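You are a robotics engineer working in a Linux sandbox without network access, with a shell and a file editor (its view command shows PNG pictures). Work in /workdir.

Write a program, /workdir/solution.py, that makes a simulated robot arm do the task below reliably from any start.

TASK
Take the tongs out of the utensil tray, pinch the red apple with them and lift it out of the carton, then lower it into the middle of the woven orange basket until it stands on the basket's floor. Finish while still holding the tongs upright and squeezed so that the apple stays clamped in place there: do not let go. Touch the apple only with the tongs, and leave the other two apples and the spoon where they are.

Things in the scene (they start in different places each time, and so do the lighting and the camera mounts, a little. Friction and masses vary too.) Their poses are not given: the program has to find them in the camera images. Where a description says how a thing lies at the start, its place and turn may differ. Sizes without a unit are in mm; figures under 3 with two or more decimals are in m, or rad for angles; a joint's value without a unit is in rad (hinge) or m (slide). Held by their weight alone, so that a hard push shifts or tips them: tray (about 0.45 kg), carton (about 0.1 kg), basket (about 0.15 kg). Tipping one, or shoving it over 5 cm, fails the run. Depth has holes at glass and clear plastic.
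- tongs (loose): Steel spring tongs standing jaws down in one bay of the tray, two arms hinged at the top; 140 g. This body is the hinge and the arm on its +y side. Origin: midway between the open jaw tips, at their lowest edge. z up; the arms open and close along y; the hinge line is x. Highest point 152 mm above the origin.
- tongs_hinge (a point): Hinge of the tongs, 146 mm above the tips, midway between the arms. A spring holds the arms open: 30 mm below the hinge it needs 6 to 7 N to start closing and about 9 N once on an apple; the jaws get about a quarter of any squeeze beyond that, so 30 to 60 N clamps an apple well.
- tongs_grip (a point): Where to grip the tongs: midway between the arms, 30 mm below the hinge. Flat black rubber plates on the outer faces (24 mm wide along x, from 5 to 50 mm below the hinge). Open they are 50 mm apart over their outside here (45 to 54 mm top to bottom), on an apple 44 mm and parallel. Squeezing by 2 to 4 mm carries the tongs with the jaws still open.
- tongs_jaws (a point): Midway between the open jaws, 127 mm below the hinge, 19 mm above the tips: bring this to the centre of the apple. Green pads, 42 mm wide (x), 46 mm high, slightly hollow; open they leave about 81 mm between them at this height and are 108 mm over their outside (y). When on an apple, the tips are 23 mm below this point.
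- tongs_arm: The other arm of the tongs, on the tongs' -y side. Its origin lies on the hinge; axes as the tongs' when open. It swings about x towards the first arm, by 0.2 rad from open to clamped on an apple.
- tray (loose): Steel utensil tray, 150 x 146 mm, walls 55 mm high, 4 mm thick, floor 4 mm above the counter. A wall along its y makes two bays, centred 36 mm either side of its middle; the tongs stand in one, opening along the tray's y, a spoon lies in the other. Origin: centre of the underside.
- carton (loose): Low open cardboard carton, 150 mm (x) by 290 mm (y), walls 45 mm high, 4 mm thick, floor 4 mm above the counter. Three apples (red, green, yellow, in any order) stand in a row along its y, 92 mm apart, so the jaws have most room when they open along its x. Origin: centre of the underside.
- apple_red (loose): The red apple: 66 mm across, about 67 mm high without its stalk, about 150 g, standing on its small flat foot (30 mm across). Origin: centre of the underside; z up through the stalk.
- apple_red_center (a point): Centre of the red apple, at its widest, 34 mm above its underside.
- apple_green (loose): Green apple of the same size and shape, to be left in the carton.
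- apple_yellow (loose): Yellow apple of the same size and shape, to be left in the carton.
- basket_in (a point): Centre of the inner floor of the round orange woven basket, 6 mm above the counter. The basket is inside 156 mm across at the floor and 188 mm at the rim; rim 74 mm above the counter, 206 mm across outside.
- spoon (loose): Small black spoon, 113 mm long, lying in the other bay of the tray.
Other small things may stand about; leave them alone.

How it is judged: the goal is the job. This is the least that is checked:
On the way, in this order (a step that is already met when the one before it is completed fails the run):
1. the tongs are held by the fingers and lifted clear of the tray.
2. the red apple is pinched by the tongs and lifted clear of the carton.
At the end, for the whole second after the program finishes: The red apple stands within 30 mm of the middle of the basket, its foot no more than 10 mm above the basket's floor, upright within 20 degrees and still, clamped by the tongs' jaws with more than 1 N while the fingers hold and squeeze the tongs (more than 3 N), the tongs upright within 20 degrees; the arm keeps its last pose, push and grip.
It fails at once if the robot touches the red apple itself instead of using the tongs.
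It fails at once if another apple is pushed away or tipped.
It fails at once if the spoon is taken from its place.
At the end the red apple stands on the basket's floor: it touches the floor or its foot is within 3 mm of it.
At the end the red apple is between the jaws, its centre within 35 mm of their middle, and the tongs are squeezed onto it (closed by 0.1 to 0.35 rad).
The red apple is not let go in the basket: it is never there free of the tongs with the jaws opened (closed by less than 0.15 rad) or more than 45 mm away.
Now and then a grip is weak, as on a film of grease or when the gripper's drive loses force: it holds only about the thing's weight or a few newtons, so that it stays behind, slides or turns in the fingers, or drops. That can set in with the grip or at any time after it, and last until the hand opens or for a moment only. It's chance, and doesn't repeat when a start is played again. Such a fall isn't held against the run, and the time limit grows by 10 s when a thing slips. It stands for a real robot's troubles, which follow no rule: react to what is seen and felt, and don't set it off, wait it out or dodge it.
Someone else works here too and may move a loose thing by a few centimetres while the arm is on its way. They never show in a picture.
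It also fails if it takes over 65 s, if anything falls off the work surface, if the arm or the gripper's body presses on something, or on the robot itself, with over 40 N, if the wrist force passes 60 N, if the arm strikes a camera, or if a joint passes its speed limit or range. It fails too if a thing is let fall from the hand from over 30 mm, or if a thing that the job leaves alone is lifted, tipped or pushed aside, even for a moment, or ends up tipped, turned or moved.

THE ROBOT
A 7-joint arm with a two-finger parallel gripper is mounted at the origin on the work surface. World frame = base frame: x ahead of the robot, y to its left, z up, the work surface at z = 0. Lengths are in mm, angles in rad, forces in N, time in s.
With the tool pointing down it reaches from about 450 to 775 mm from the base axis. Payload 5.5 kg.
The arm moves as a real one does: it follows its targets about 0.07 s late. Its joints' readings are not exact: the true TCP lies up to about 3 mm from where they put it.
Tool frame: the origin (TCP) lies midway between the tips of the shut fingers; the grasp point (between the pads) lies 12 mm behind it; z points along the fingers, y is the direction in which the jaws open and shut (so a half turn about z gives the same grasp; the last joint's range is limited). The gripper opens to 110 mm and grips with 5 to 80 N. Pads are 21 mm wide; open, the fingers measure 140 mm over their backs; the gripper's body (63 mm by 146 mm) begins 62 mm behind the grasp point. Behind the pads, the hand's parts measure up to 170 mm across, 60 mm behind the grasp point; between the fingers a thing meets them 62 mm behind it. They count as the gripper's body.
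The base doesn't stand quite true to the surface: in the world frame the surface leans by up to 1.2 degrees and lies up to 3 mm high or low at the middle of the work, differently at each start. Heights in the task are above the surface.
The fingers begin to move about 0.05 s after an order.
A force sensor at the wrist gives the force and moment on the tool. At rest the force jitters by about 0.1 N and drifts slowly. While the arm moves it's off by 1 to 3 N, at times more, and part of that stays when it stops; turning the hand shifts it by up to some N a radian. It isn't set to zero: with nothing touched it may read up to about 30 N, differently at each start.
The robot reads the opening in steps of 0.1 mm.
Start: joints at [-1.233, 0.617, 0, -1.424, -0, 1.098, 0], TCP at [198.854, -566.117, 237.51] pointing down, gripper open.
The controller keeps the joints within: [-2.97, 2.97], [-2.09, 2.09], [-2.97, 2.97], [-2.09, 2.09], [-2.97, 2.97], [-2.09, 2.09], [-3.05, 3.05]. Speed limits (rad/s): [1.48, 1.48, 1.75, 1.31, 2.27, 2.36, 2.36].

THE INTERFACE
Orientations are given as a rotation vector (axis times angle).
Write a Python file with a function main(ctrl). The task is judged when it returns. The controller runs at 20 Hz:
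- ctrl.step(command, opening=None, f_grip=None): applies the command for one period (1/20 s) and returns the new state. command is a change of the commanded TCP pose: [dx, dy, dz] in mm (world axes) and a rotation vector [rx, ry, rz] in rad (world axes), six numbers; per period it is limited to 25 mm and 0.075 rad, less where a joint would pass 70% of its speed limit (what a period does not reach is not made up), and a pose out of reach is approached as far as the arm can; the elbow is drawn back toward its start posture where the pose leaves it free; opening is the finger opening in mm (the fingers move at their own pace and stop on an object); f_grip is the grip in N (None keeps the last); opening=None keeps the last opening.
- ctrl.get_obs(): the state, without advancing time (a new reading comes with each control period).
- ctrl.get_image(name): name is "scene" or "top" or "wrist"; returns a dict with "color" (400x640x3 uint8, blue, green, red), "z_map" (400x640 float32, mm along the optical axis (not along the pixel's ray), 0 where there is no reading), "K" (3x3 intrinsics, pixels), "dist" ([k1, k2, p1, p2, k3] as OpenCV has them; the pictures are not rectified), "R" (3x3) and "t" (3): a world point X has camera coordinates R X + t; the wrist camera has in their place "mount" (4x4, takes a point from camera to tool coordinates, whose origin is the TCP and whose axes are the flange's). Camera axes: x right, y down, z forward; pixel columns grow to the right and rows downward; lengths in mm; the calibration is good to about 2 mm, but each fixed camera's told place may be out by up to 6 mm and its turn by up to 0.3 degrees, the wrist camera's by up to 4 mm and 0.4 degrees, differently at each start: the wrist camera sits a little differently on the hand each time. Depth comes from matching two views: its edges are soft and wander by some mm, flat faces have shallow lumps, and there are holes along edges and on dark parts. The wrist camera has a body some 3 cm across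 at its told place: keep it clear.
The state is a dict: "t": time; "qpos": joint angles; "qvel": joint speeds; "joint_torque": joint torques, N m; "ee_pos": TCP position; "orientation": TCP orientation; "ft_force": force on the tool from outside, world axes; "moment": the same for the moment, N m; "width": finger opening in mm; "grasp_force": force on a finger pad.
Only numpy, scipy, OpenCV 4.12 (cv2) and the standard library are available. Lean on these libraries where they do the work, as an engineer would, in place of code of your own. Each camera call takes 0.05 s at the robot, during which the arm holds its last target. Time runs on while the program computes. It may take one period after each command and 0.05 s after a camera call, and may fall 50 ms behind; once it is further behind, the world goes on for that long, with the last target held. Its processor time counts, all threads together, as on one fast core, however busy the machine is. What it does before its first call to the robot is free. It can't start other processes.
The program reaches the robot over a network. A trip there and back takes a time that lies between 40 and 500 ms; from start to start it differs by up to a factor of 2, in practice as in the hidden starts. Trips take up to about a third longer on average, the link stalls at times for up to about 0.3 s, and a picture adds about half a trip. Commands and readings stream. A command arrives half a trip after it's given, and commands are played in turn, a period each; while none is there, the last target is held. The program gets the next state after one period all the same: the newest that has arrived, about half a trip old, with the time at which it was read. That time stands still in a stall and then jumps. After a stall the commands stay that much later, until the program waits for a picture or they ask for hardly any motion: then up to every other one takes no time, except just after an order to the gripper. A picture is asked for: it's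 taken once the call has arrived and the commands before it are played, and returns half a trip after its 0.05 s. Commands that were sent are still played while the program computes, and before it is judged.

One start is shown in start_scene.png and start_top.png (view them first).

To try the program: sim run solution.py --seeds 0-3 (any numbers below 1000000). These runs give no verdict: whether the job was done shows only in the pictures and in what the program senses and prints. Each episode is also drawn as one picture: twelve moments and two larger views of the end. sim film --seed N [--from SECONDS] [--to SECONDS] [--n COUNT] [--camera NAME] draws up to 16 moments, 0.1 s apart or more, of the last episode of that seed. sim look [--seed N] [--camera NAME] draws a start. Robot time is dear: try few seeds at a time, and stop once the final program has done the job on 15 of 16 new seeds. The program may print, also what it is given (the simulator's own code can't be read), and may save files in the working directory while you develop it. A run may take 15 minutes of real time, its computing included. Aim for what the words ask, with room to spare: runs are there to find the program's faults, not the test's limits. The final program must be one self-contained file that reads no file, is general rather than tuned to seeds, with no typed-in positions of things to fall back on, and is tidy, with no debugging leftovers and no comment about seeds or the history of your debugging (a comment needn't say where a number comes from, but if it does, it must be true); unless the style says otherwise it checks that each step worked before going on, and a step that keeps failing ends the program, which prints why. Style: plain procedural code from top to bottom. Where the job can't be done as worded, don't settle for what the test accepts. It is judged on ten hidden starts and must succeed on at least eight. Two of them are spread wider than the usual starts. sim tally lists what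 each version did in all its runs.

View /workdir/start_scene.png

View /workdir/start_top.png

```bash
cd /workdir; ls -la; sim --help; sim run --help; sim look --help; sim film --help; nproc; python3 -c "import matplotlib; print(1)"
```

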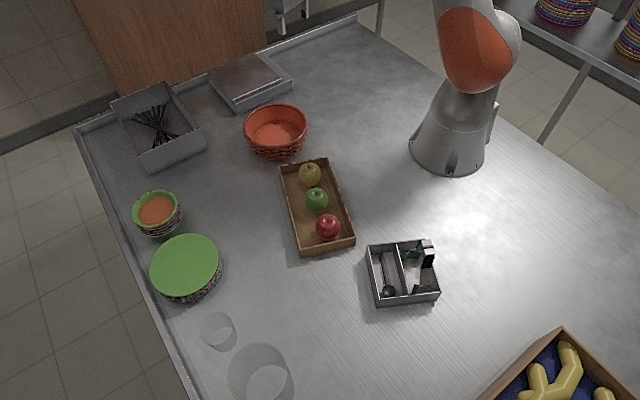

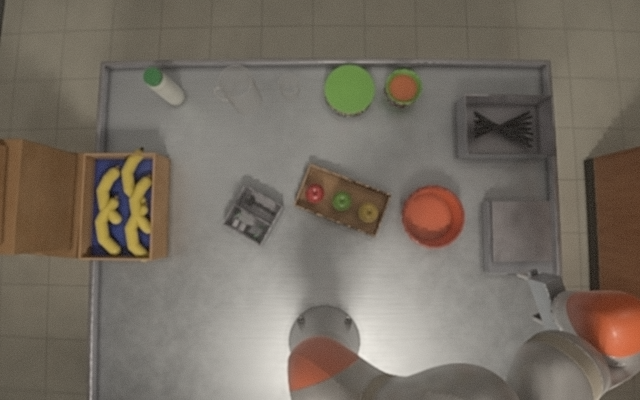

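```text
total 704
drwxr-xr-x  3 agent agent   4096 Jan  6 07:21 .
drwxr-xr-x 23 root  root    4096 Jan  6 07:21 ..
drwxr-xr-x  2 agent agent   4096 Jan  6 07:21 pics
-rw-r--r--  1 agent agent 372078 Jan  1  1970 start_scene.png
-rw-r--r--  1 agent agent 333081 Jan  1  1970 start_top.png
usage: sim [-h] {run,look,film,tally} ...

positional arguments:
  {run,look,film,tally}

options:
  -h, --help            show this help message and exit
usage: sim run [-h] [--seeds SEEDS] [--film] program

positional arguments:
  program

options:
  -h, --help     show this help message and exit
  --seeds SEEDS
  --film
usage: sim look [-h] [--seed SEED] [--camera CAMERA]

options:
  -h, --help       show this help message and exit
  --seed SEED
  --camera CAMERA
usage: sim film [-h] [--seed SEED] [--from START] [--to STOP] [--n N]
                [--camera CAMERA]

options:
  -h, --help       show this help message and exit
  --seed SEED
  --from START
  --to STOP
  --n N
  --camera CAMERA
4
Traceback (most recent call last):
  File "<string>", line 1, in <module>
    import matplotlib; print(1)
    ^^^^^^^^^^^^^^^^^
ModuleNotFoundError: No module named 'matplotlib'
```

```bash
cd /workdir; mkdir -p dev data; cat > dev/grab.py <<'E'
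import numpy as np, pickle, time, os
from scipy.spatial.transform import Rotation as Ro
def main(ctrl):
    o=ctrl.get_obs(); print(o)
    d={}
    for n in ("scene","top","wrist"):
        d[n]=ctrl.get_image(n); print(n,ctrl.get_obs()['t'],{k:v for k,v in d[n].items() if k not in('color','z_map')})
    d['o']=o
    p=np.array(o['ee_pos']); R=Ro.from_rotvec(o['orientation'])
    print(R.as_matrix())
    a0=np.arctan2(p[1],p[0]); cur=p.copy(); ac=a0
    d['w']=[]
    for a1 in (-0.5,0,0.5):
        n=25; s=ac; 
        for i in range(n):
            u=(1-np.cos(np.pi*(i+1)/n))/2
            a=s+(a1-s)*u
            q=np.array([560*np.cos(a),560*np.sin(a),330.]) if a1!=-0.5 else np.array([(600-40*u)*np.cos(a),(600-40*u)*np.sin(a),p[2]+(330-p[2])*u])
            o=ctrl.step([*(q-cur),0,0,a-ac]); cur=q; ac=a
        for i in range(12):
            o=ctrl.step([0]*6); print(round(o['t'],2),np.round(np.array(o['ee_pos'])-cur,2),np.round(o['ft_force'],1))
        im=ctrl.get_image('wrist'); o=ctrl.get_obs(); print(o['t'],o['qpos']); d['w'].append((im,o))
    pickle.dump(d,open('data/g%d.pkl'%(int(d['top']['color'].sum())%10000),'wb'))
E
sim run dev/grab.py --seeds 0-0; ls data pics
```

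```bash
cd /workdir; for s in 1 2 3 4 5 6 7 8 9; do sim look --seed $s --camera top; done; ls pics
```

```text
seed 0: ran (7.57 s)
  peaks (forces smoothed over 0.04 s; joint_speed as a share of its limit): {'wrist_N': 3.3, 'joint_speed': 0.44}
  printed:
    {'t': 0.0, 'qpos': array([-1.23300986e+00,  6.17294812e-01,  1.87698467e-05, -1.42439576e+00,
           -1.23906487e-07,  1.09827304e+00,  1.86283436e-05]), 'qvel': array([-4.24972720e-04, -7.81740437e-04, -6.35738062e-04, -9.08349891e-04,
            4.39253830e-04,  1.15838887e-03, -9.80544258e-06]), 'joint_torque': array([-1.91592486e-01, -5.99093736e+01, -5.74923243e-01,  2.49005355e+01,
           -6.61099351e-01, -4.34187846e-02,  1.30140894e-02]), 'ee_pos': array([ 198.86155184, -566.12497879,  237.51488105]), 'orientation': array([ 1.81566011e+00,  2.56214597e+00, -1.46507747e-03]), 'ft_force': array([  6.25783943,  12.19389727, -20.43538757]), 'moment': array([ 0.42726247, -0.41436412, -0.11923483]), 'grasp_force': 0.0, 'width': 110.49000000000001}
    scene 0.0917 {'K': array([[374.03488685,   0.        , 316.80581287],
           [  0.        , 374.03488685, 195.03546764],
           [  0.        ,   0.        ,   1.        ]]), 'dist': array([-0.04862986,  0.        ,  0.        ,  0.        ,  0.        ]), 'R': array([[-0.78459806,  0.61985309,  0.01371209],
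           [ 0.51315437,  0.66163533, -0.54672779],
           [-0.34796331, -0.42192515, -0.83719813]]), 't': array([ 376.52373049, -177.17841972, 1203.06012708])}
    top 0.2167 {'K': array([[362.64097729,   0.        , 319.57802723],
           [  0.        , 362.64097729, 193.12822846],
           [  0.        ,   0.        ,   1.        ]]), 'dist': array([-0.05341969,  0.        ,  0.        ,  0.        ,  0.        ]), 'R': array([[ 0.01110722, -0.99986599, -0.01202661],
           [-0.99756812, -0.01025247, -0.06894   ],
           [ 0.06880746,  0.01276309, -0.99754831]]), 't': array([ -11.58056162,  488.65397   , 1235.38154952])}
    wrist 0.35 {'K': array([[286.23536208,   0.        , 323.08715563],
           [  0.        , 286.23536208, 199.92825402],
           [  0.        ,   0.        ,   1.        ]]), 'dist': array([-0.00154056,  0.        ,  0.        ,  0.        ,  0.        ]), 'mount': array([[-8.45638040e-04,  9.51168545e-01,  3.08670834e-01,
            -7.84532043e+01],
           [-9.99999565e-01, -9.26159675e-04,  1.14349249e-04,
             3.91238866e+00],
           [ 3.94643888e-04, -3.08670603e-01,  9.51168914e-01,
            -1.37174328e+02],
           [ 0.00000000e+00,  0.00000000e+00,  0.00000000e+00,
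             1.00000000e+00]])}
    [[-3.31395917e-01  9.43491623e-01  5.50033297e-04]
     [ 9.43490377e-01  3.31396374e-01 -1.53341244e-03]
     [-1.62904083e-03  1.07845010e-05 -9.99998673e-01]]
    1.65 [ -8.68 -10.34  -2.99] [  6.7  15.3 -19.4]
    1.71 [-7.6  -7.81 -2.36] [  5.9  13.7 -20.2]
    1.75 [-7.48 -7.45 -2.28] [  5.4  12.6 -20.6]
    1.81 [-7.52 -7.49 -2.3 ] [  5.1  12.1 -20.7]
    1.85 [-7.55 -7.54 -2.31] [  5.2  12.1 -20.7]
    1.91 [-7.59 -7.59 -2.33] [  5.1  12.  -20.7]
    1.95 [-7.59 -7.58 -2.32] [  5.2  12.  -20.6]
    2.01 [-7.59 -7.6  -2.33] [  5.2  12.  -20.6]
    2.06 [-7.61 -7.6  -2.33] [  5.1  12.1 -20.7]
    2.11 [-7.59 -7.58 -2.33] [  5.1  12.  -20.7]
    2.16 [-7.6  -7.6  -2.34] [  5.1  12.1 -20.6]
    2.21 [-7.59 -7.59 -2.33] [  5.   12.1 -20.6]
    2.325 [-0.64180618  0.44235622  0.17302244 -1.46193347 -0.07795247  1.24240406
      0.03991236]
    3.62 [-7.6  -9.16 -2.31] [  4.3  13.1 -21.1]
    3.67 [-7.6  -7.71 -2.33] [  4.4  12.6 -20.6]
    3.73 [-7.6  -7.46 -2.33] [  4.4  11.6 -20.6]
    3.77 [-7.59 -7.5  -2.33] [  4.5  11.4 -20.6]
    3.82 [-7.6  -7.55 -2.34] [  4.6  11.5 -20.6]
    3.88 [-7.59 -7.58 -2.33] [  4.6  11.3 -20.6]
    3.92 [-7.6  -7.59 -2.34] [  4.5  11.4 -20.6]
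    3.98 [-7.59 -7.59 -2.34] [  4.6  11.4 -20.5]
    4.02 [-7.6  -7.6  -2.33] [  4.4  11.4 -20.7]
    4.07 [-7.59 -7.59 -2.33] [  4.5  11.5 -20.5]
    4.12 [-7.59 -7.59 -2.32] [  4.5  11.4 -20.6]
    4.17 [-7.6  -7.59 -2.35] [  4.5  11.4 -20.6]
    4.2917 [-0.16897198  0.43440192  0.21598719 -1.47723088 -0.09561076  1.23867164
      0.05860546]
    5.59 [-6.85 -8.98 -2.33] [  3.   12.6 -20.3]
    5.63 [-7.47 -7.82 -2.32] [  3.4  12.1 -20.5]
    5.68 [-7.66 -7.48 -2.32] [  4.3  11.  -20.4]
    5.74 [-7.62 -7.51 -2.32] [  4.5  10.6 -20.4]
    5.79 [-7.6  -7.57 -2.34] [  4.4  10.5 -20.4]
    5.84 [-7.6  -7.57 -2.33] [  4.5  10.6 -20.5]
    5.88 [-7.6  -7.57 -2.34] [  4.4  10.6 -20.5]
    5.94 [-7.6  -7.58 -2.34] [  4.4  10.7 -20.6]
    5.99 [-7.6  -7.58 -2.33] [  4.4  10.8 -20.6]
    6.04 [-7.59 -7.59 -2.33] [  4.4  10.7 -20.5]
    6.09 [-7.6  -7.59 -2.34] [  4.4  10.6 -20.6]
    6.14 [-7.6  -7.59 -2.34] [  4.4  10.7 -20.5]
    6.25 [ 0.32152295  0.42977184  0.23946241 -1.48629109 -0.10488003  1.23650221
      0.07432638]
seed 0 drawn, picture: /workdir/pics/film_1_0.png
1 run
data:
g9793.pkl

pics:
film_1_0.png
```

```text
picture: /workdir/pics/look_1.png
picture: /workdir/pics/look_2.png
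picture: /workdir/pics/look_3.png
picture: /workdir/pics/look_4.png
picture: /workdir/pics/look_5.png
picture: /workdir/pics/look_6.png
picture: /workdir/pics/look_7.png
picture: /workdir/pics/look_8.png
picture: /workdir/pics/look_9.png
film_1_0.png
look_1.png
look_2.png
look_3.png
look_4.png
look_5.png
look_6.png
look_7.png
look_8.png
look_9.png
```

```bash
cd /workdir; cat > dev/v.py <<'E'
import cv2,numpy as np,pickle
ims=[cv2.imread(f'pics/look_{i}.png') for i in range(1,10)];print(ims[0].shape)
cv2.imwrite('pics/a.png',np.vstack([np.hstack(ims[i:i+3]) for i in (0,3,6)]))
d=pickle.load(open('data/g9793.pkl','rb'))
def dv(z,a,b):
    c=cv2.applyColorMap(np.clip((z-a)/(b-a)*255,0,255).astype('u1'),cv2.COLORMAP_TURBO);c[z==0]=0;return c
rows=[np.hstack([im['color'],dv(im['z_map'],100,600)]) for im,o in d['w']]
rows.append(np.hstack([dv(d['top']['z_map'],1100,1350),dv(d['scene']['z_map'],700,1500)]))
cv2.imwrite('pics/b.png',np.vstack(rows))
E
python3 dev/v.py
```

View /workdir/pics/a.png

View /workdir/pics/b.png

View /workdir/pics/film_1_0.png

```text
(400, 640, 3)
```

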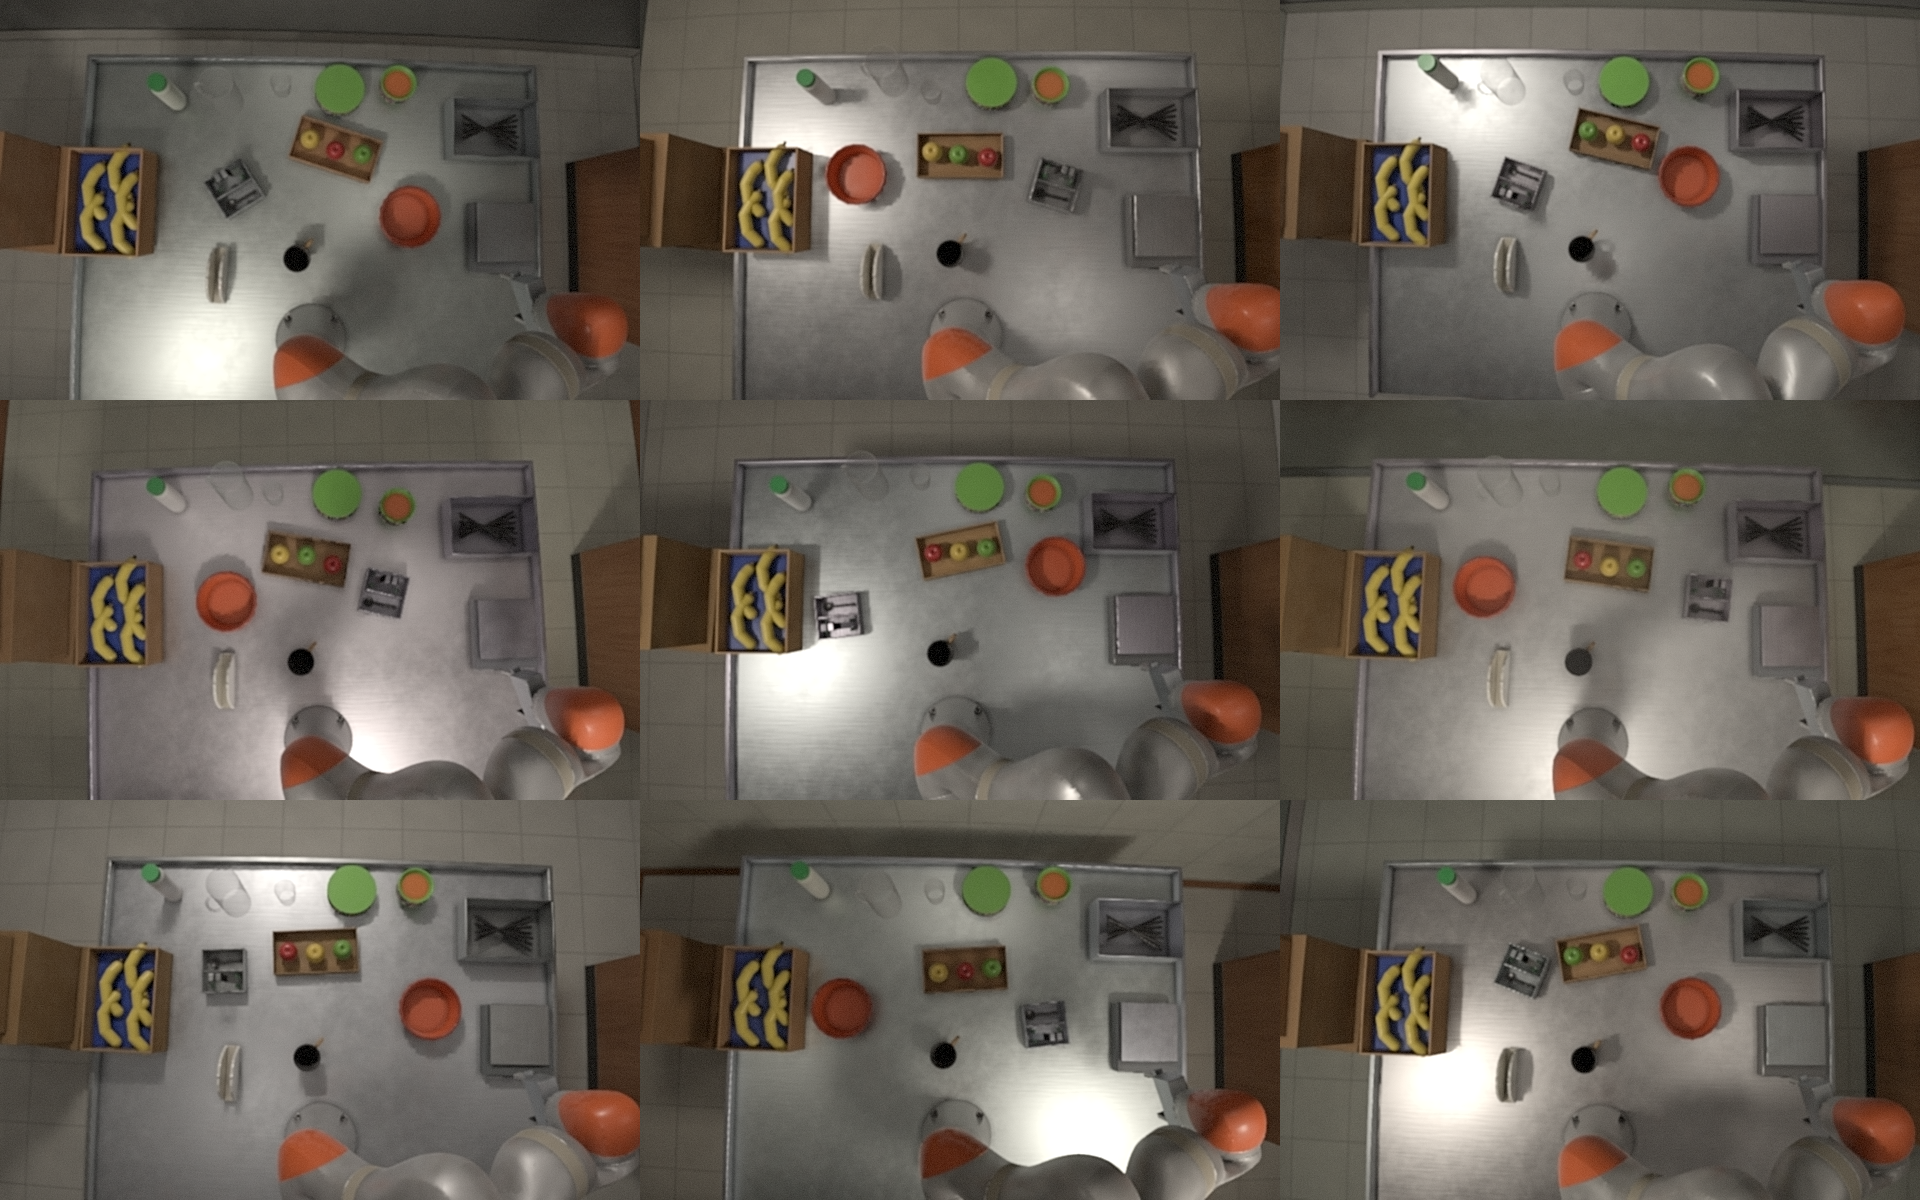

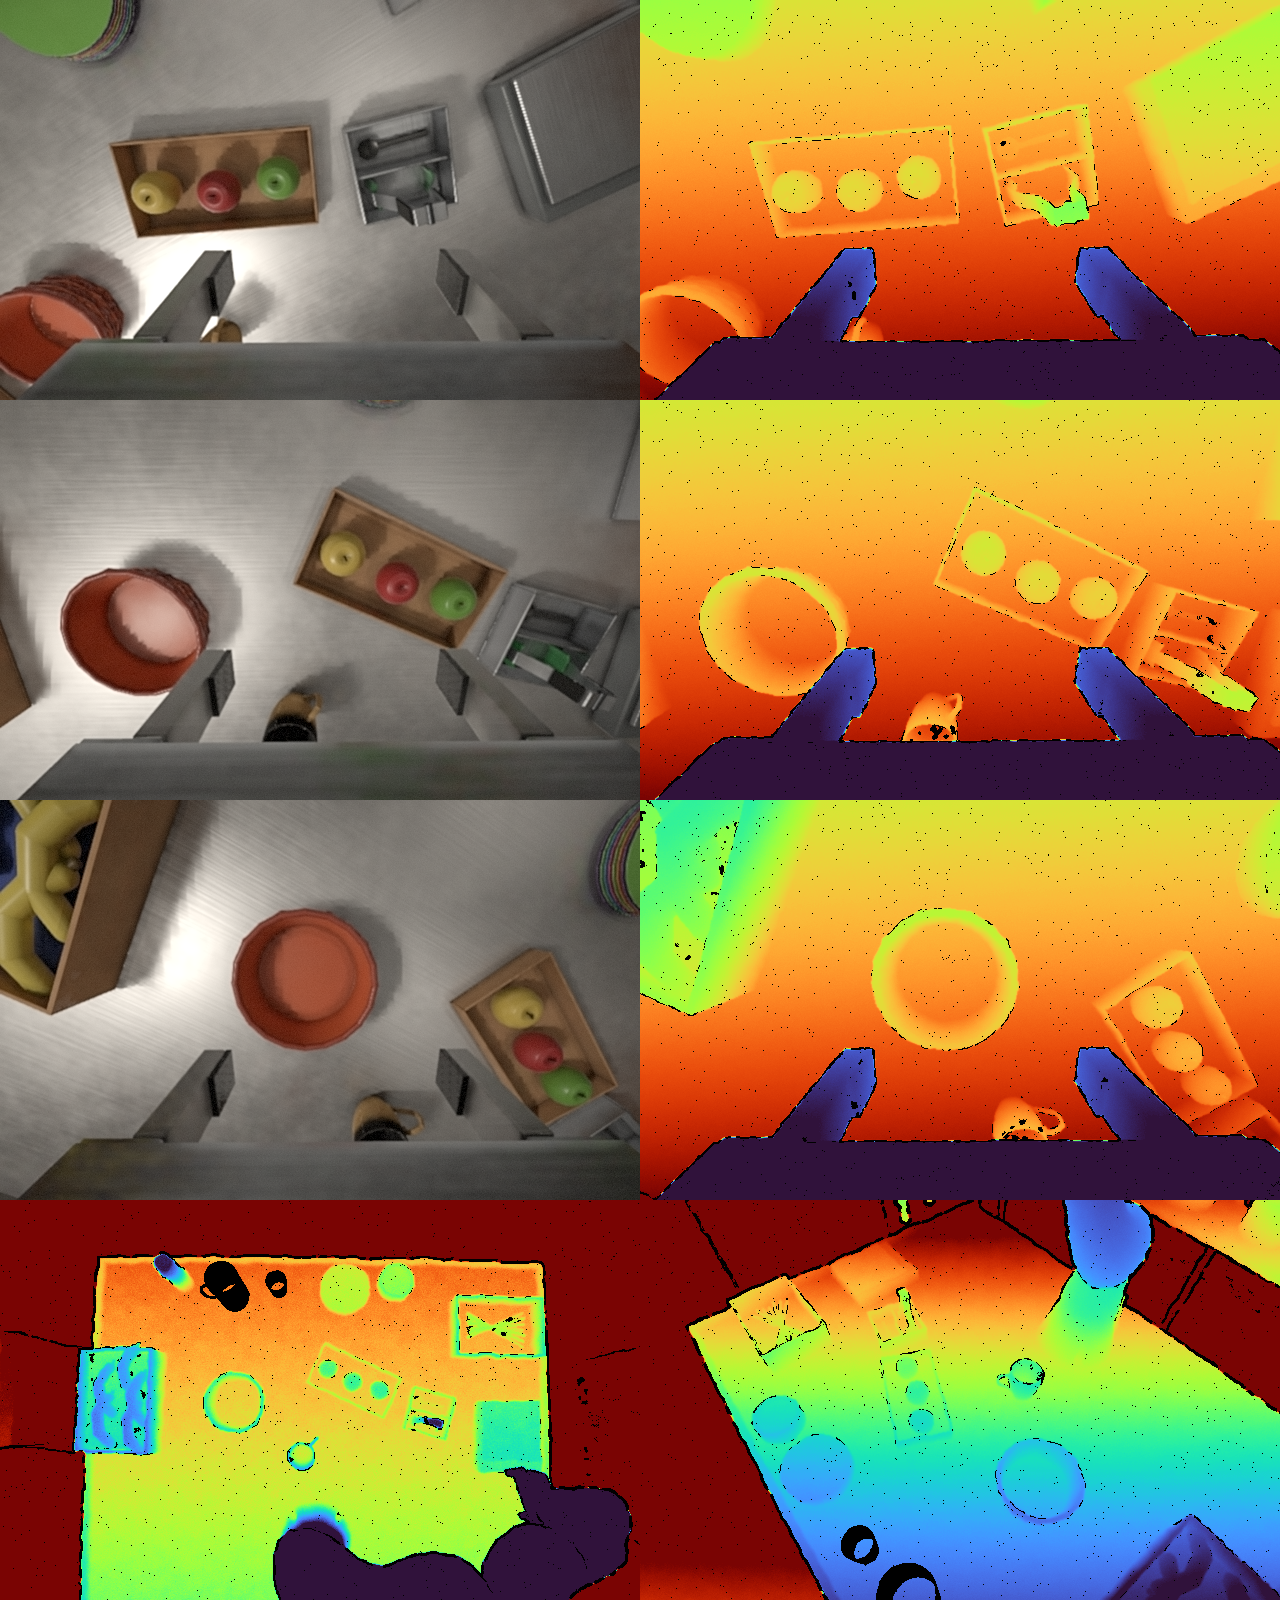

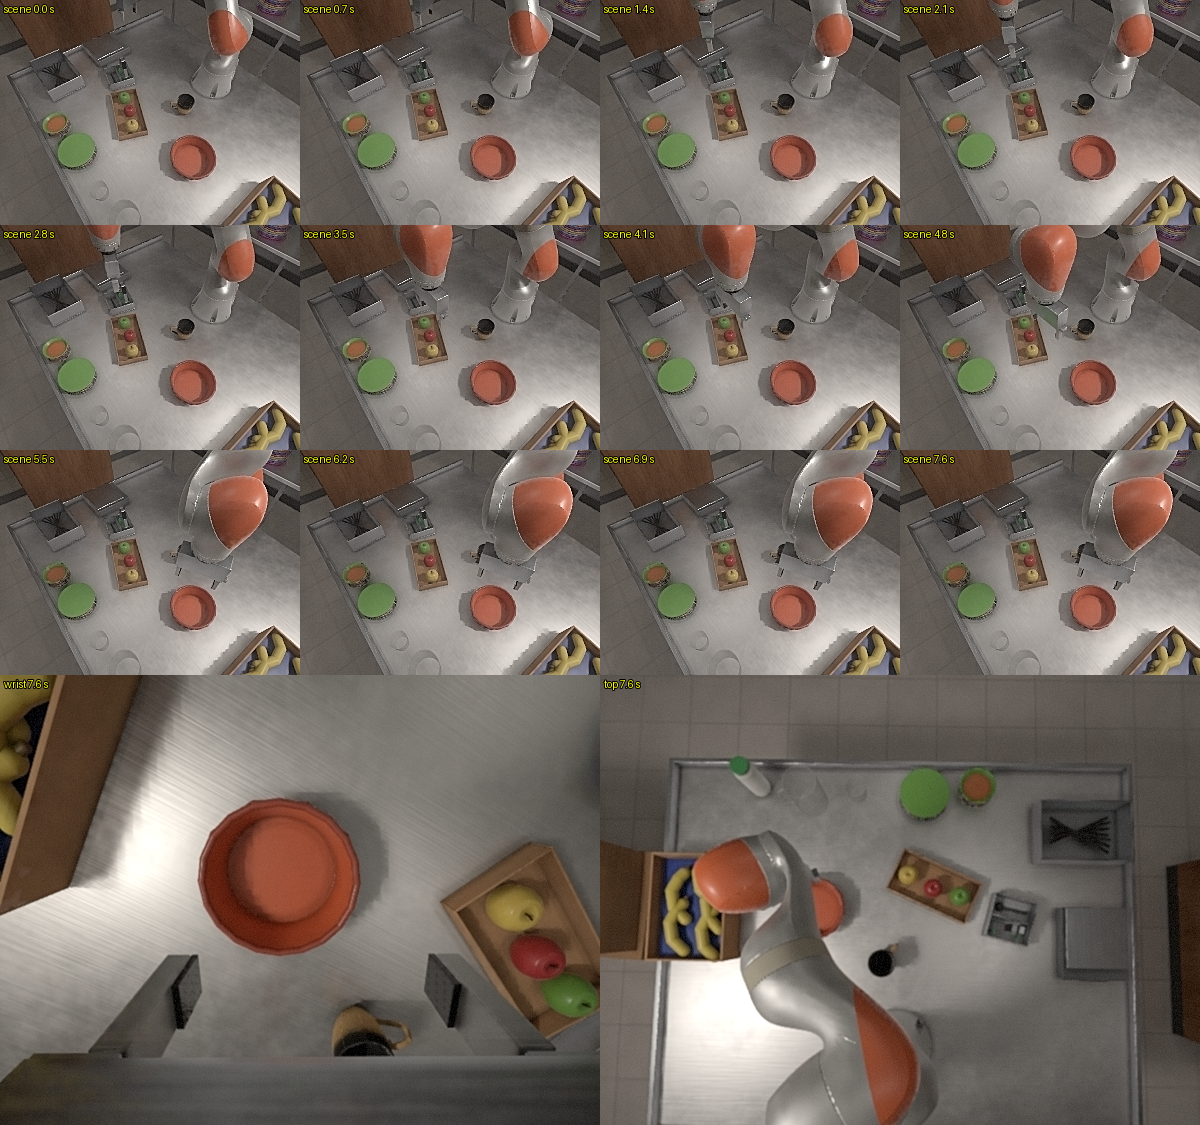

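```bash
cd /workdir; cat > dev/grab2.py <<'E'
import numpy as np, pickle, time, os
def main(ctrl):
    d={}
    for n in ("scene","top","wrist"):
        d[n]=ctrl.get_image(n)
    d['o']=ctrl.get_obs(); print(d['o']['t'])
    k=int(d['top']['color'].sum())%10000; print(k)
    pickle.dump(d,open('data/g%d.pkl'%k,'wb'))
E
sim run dev/grab2.py --seeds 1-11 | grep -v -e peaks -e drawn -e printed | paste - - -
cat > dev/geo.py <<'E'
import numpy as np, cv2
from scipy.spatial.transform import Rotation as Ro
def cam(im):
    v,u=np.mgrid[:400,:640]
    n=cv2.undistortPoints(np.dstack([u,v]).reshape(-1,1,2).astype('f4'),im['K'],im['dist']).reshape(400,640,2)
    z=im['z_map'].astype(float); z[z==0]=np.nan
    return np.dstack([n*z[...,None],z])
def world(im,o=None):
    P=cam(im)
    if 'R' in im: return (P-im['t'])@im['R']
    P=P@im['mount'][:3,:3].T+im['mount'][:3,3]
    return P if o is None else P@Ro.from_rotvec(o['orientation']).as_matrix().T+o['ee_pos']
def dv(z,a,b):
    c=cv2.applyColorMap(np.clip((np.nan_to_num(z)-a)/(b-a)*255,0,255).astype('u1'),cv2.COLORMAP_TURBO);c[np.isnan(z)]=0;return c
E
cat > dev/v.py <<'E'
from geo import *
import pickle,glob
T=[]
for f in sorted(glob.glob('data/g*.pkl')):
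    d=pickle.load(open(f,'rb')); P=world(d['top'])
    T.append(cv2.resize(dv(P[...,2],-10,240)[40:320,60:580],None,fx=1.2,fy=1.2,interpolation=0)); cv2.putText(T[-1],f,(5,20),0,.6,(255,255,255))
cv2.imwrite('pics/a.png',np.vstack([np.hstack(T[i:i+3]) for i in (0,3,6,9)]))
E
python3 dev/v.py
```

View /workdir/pics/a.png

```text
seed 1: ran (1.67 s)	    0.35	    6173
seed 2: ran (1.64 s)	    0.325	    6861
seed 3: ran (1.64 s)	    0.325	    4203
seed 4: ran (1.71 s)	    0.3833	    4912
seed 5: ran (1.72 s)	    0.4	    2010
seed 6: ran (1.63 s)	    0.3167	    9994
seed 7: ran (1.64 s)	    0.325	    5726
seed 8: ran (1.68 s)	    0.3583	    549
seed 9: ran (1.64 s)	    0.325	    926
seed 10: ran (1.64 s)	    0.325	    7359
seed 11: ran (1.65 s)	    0.325	    1009
11 run
```

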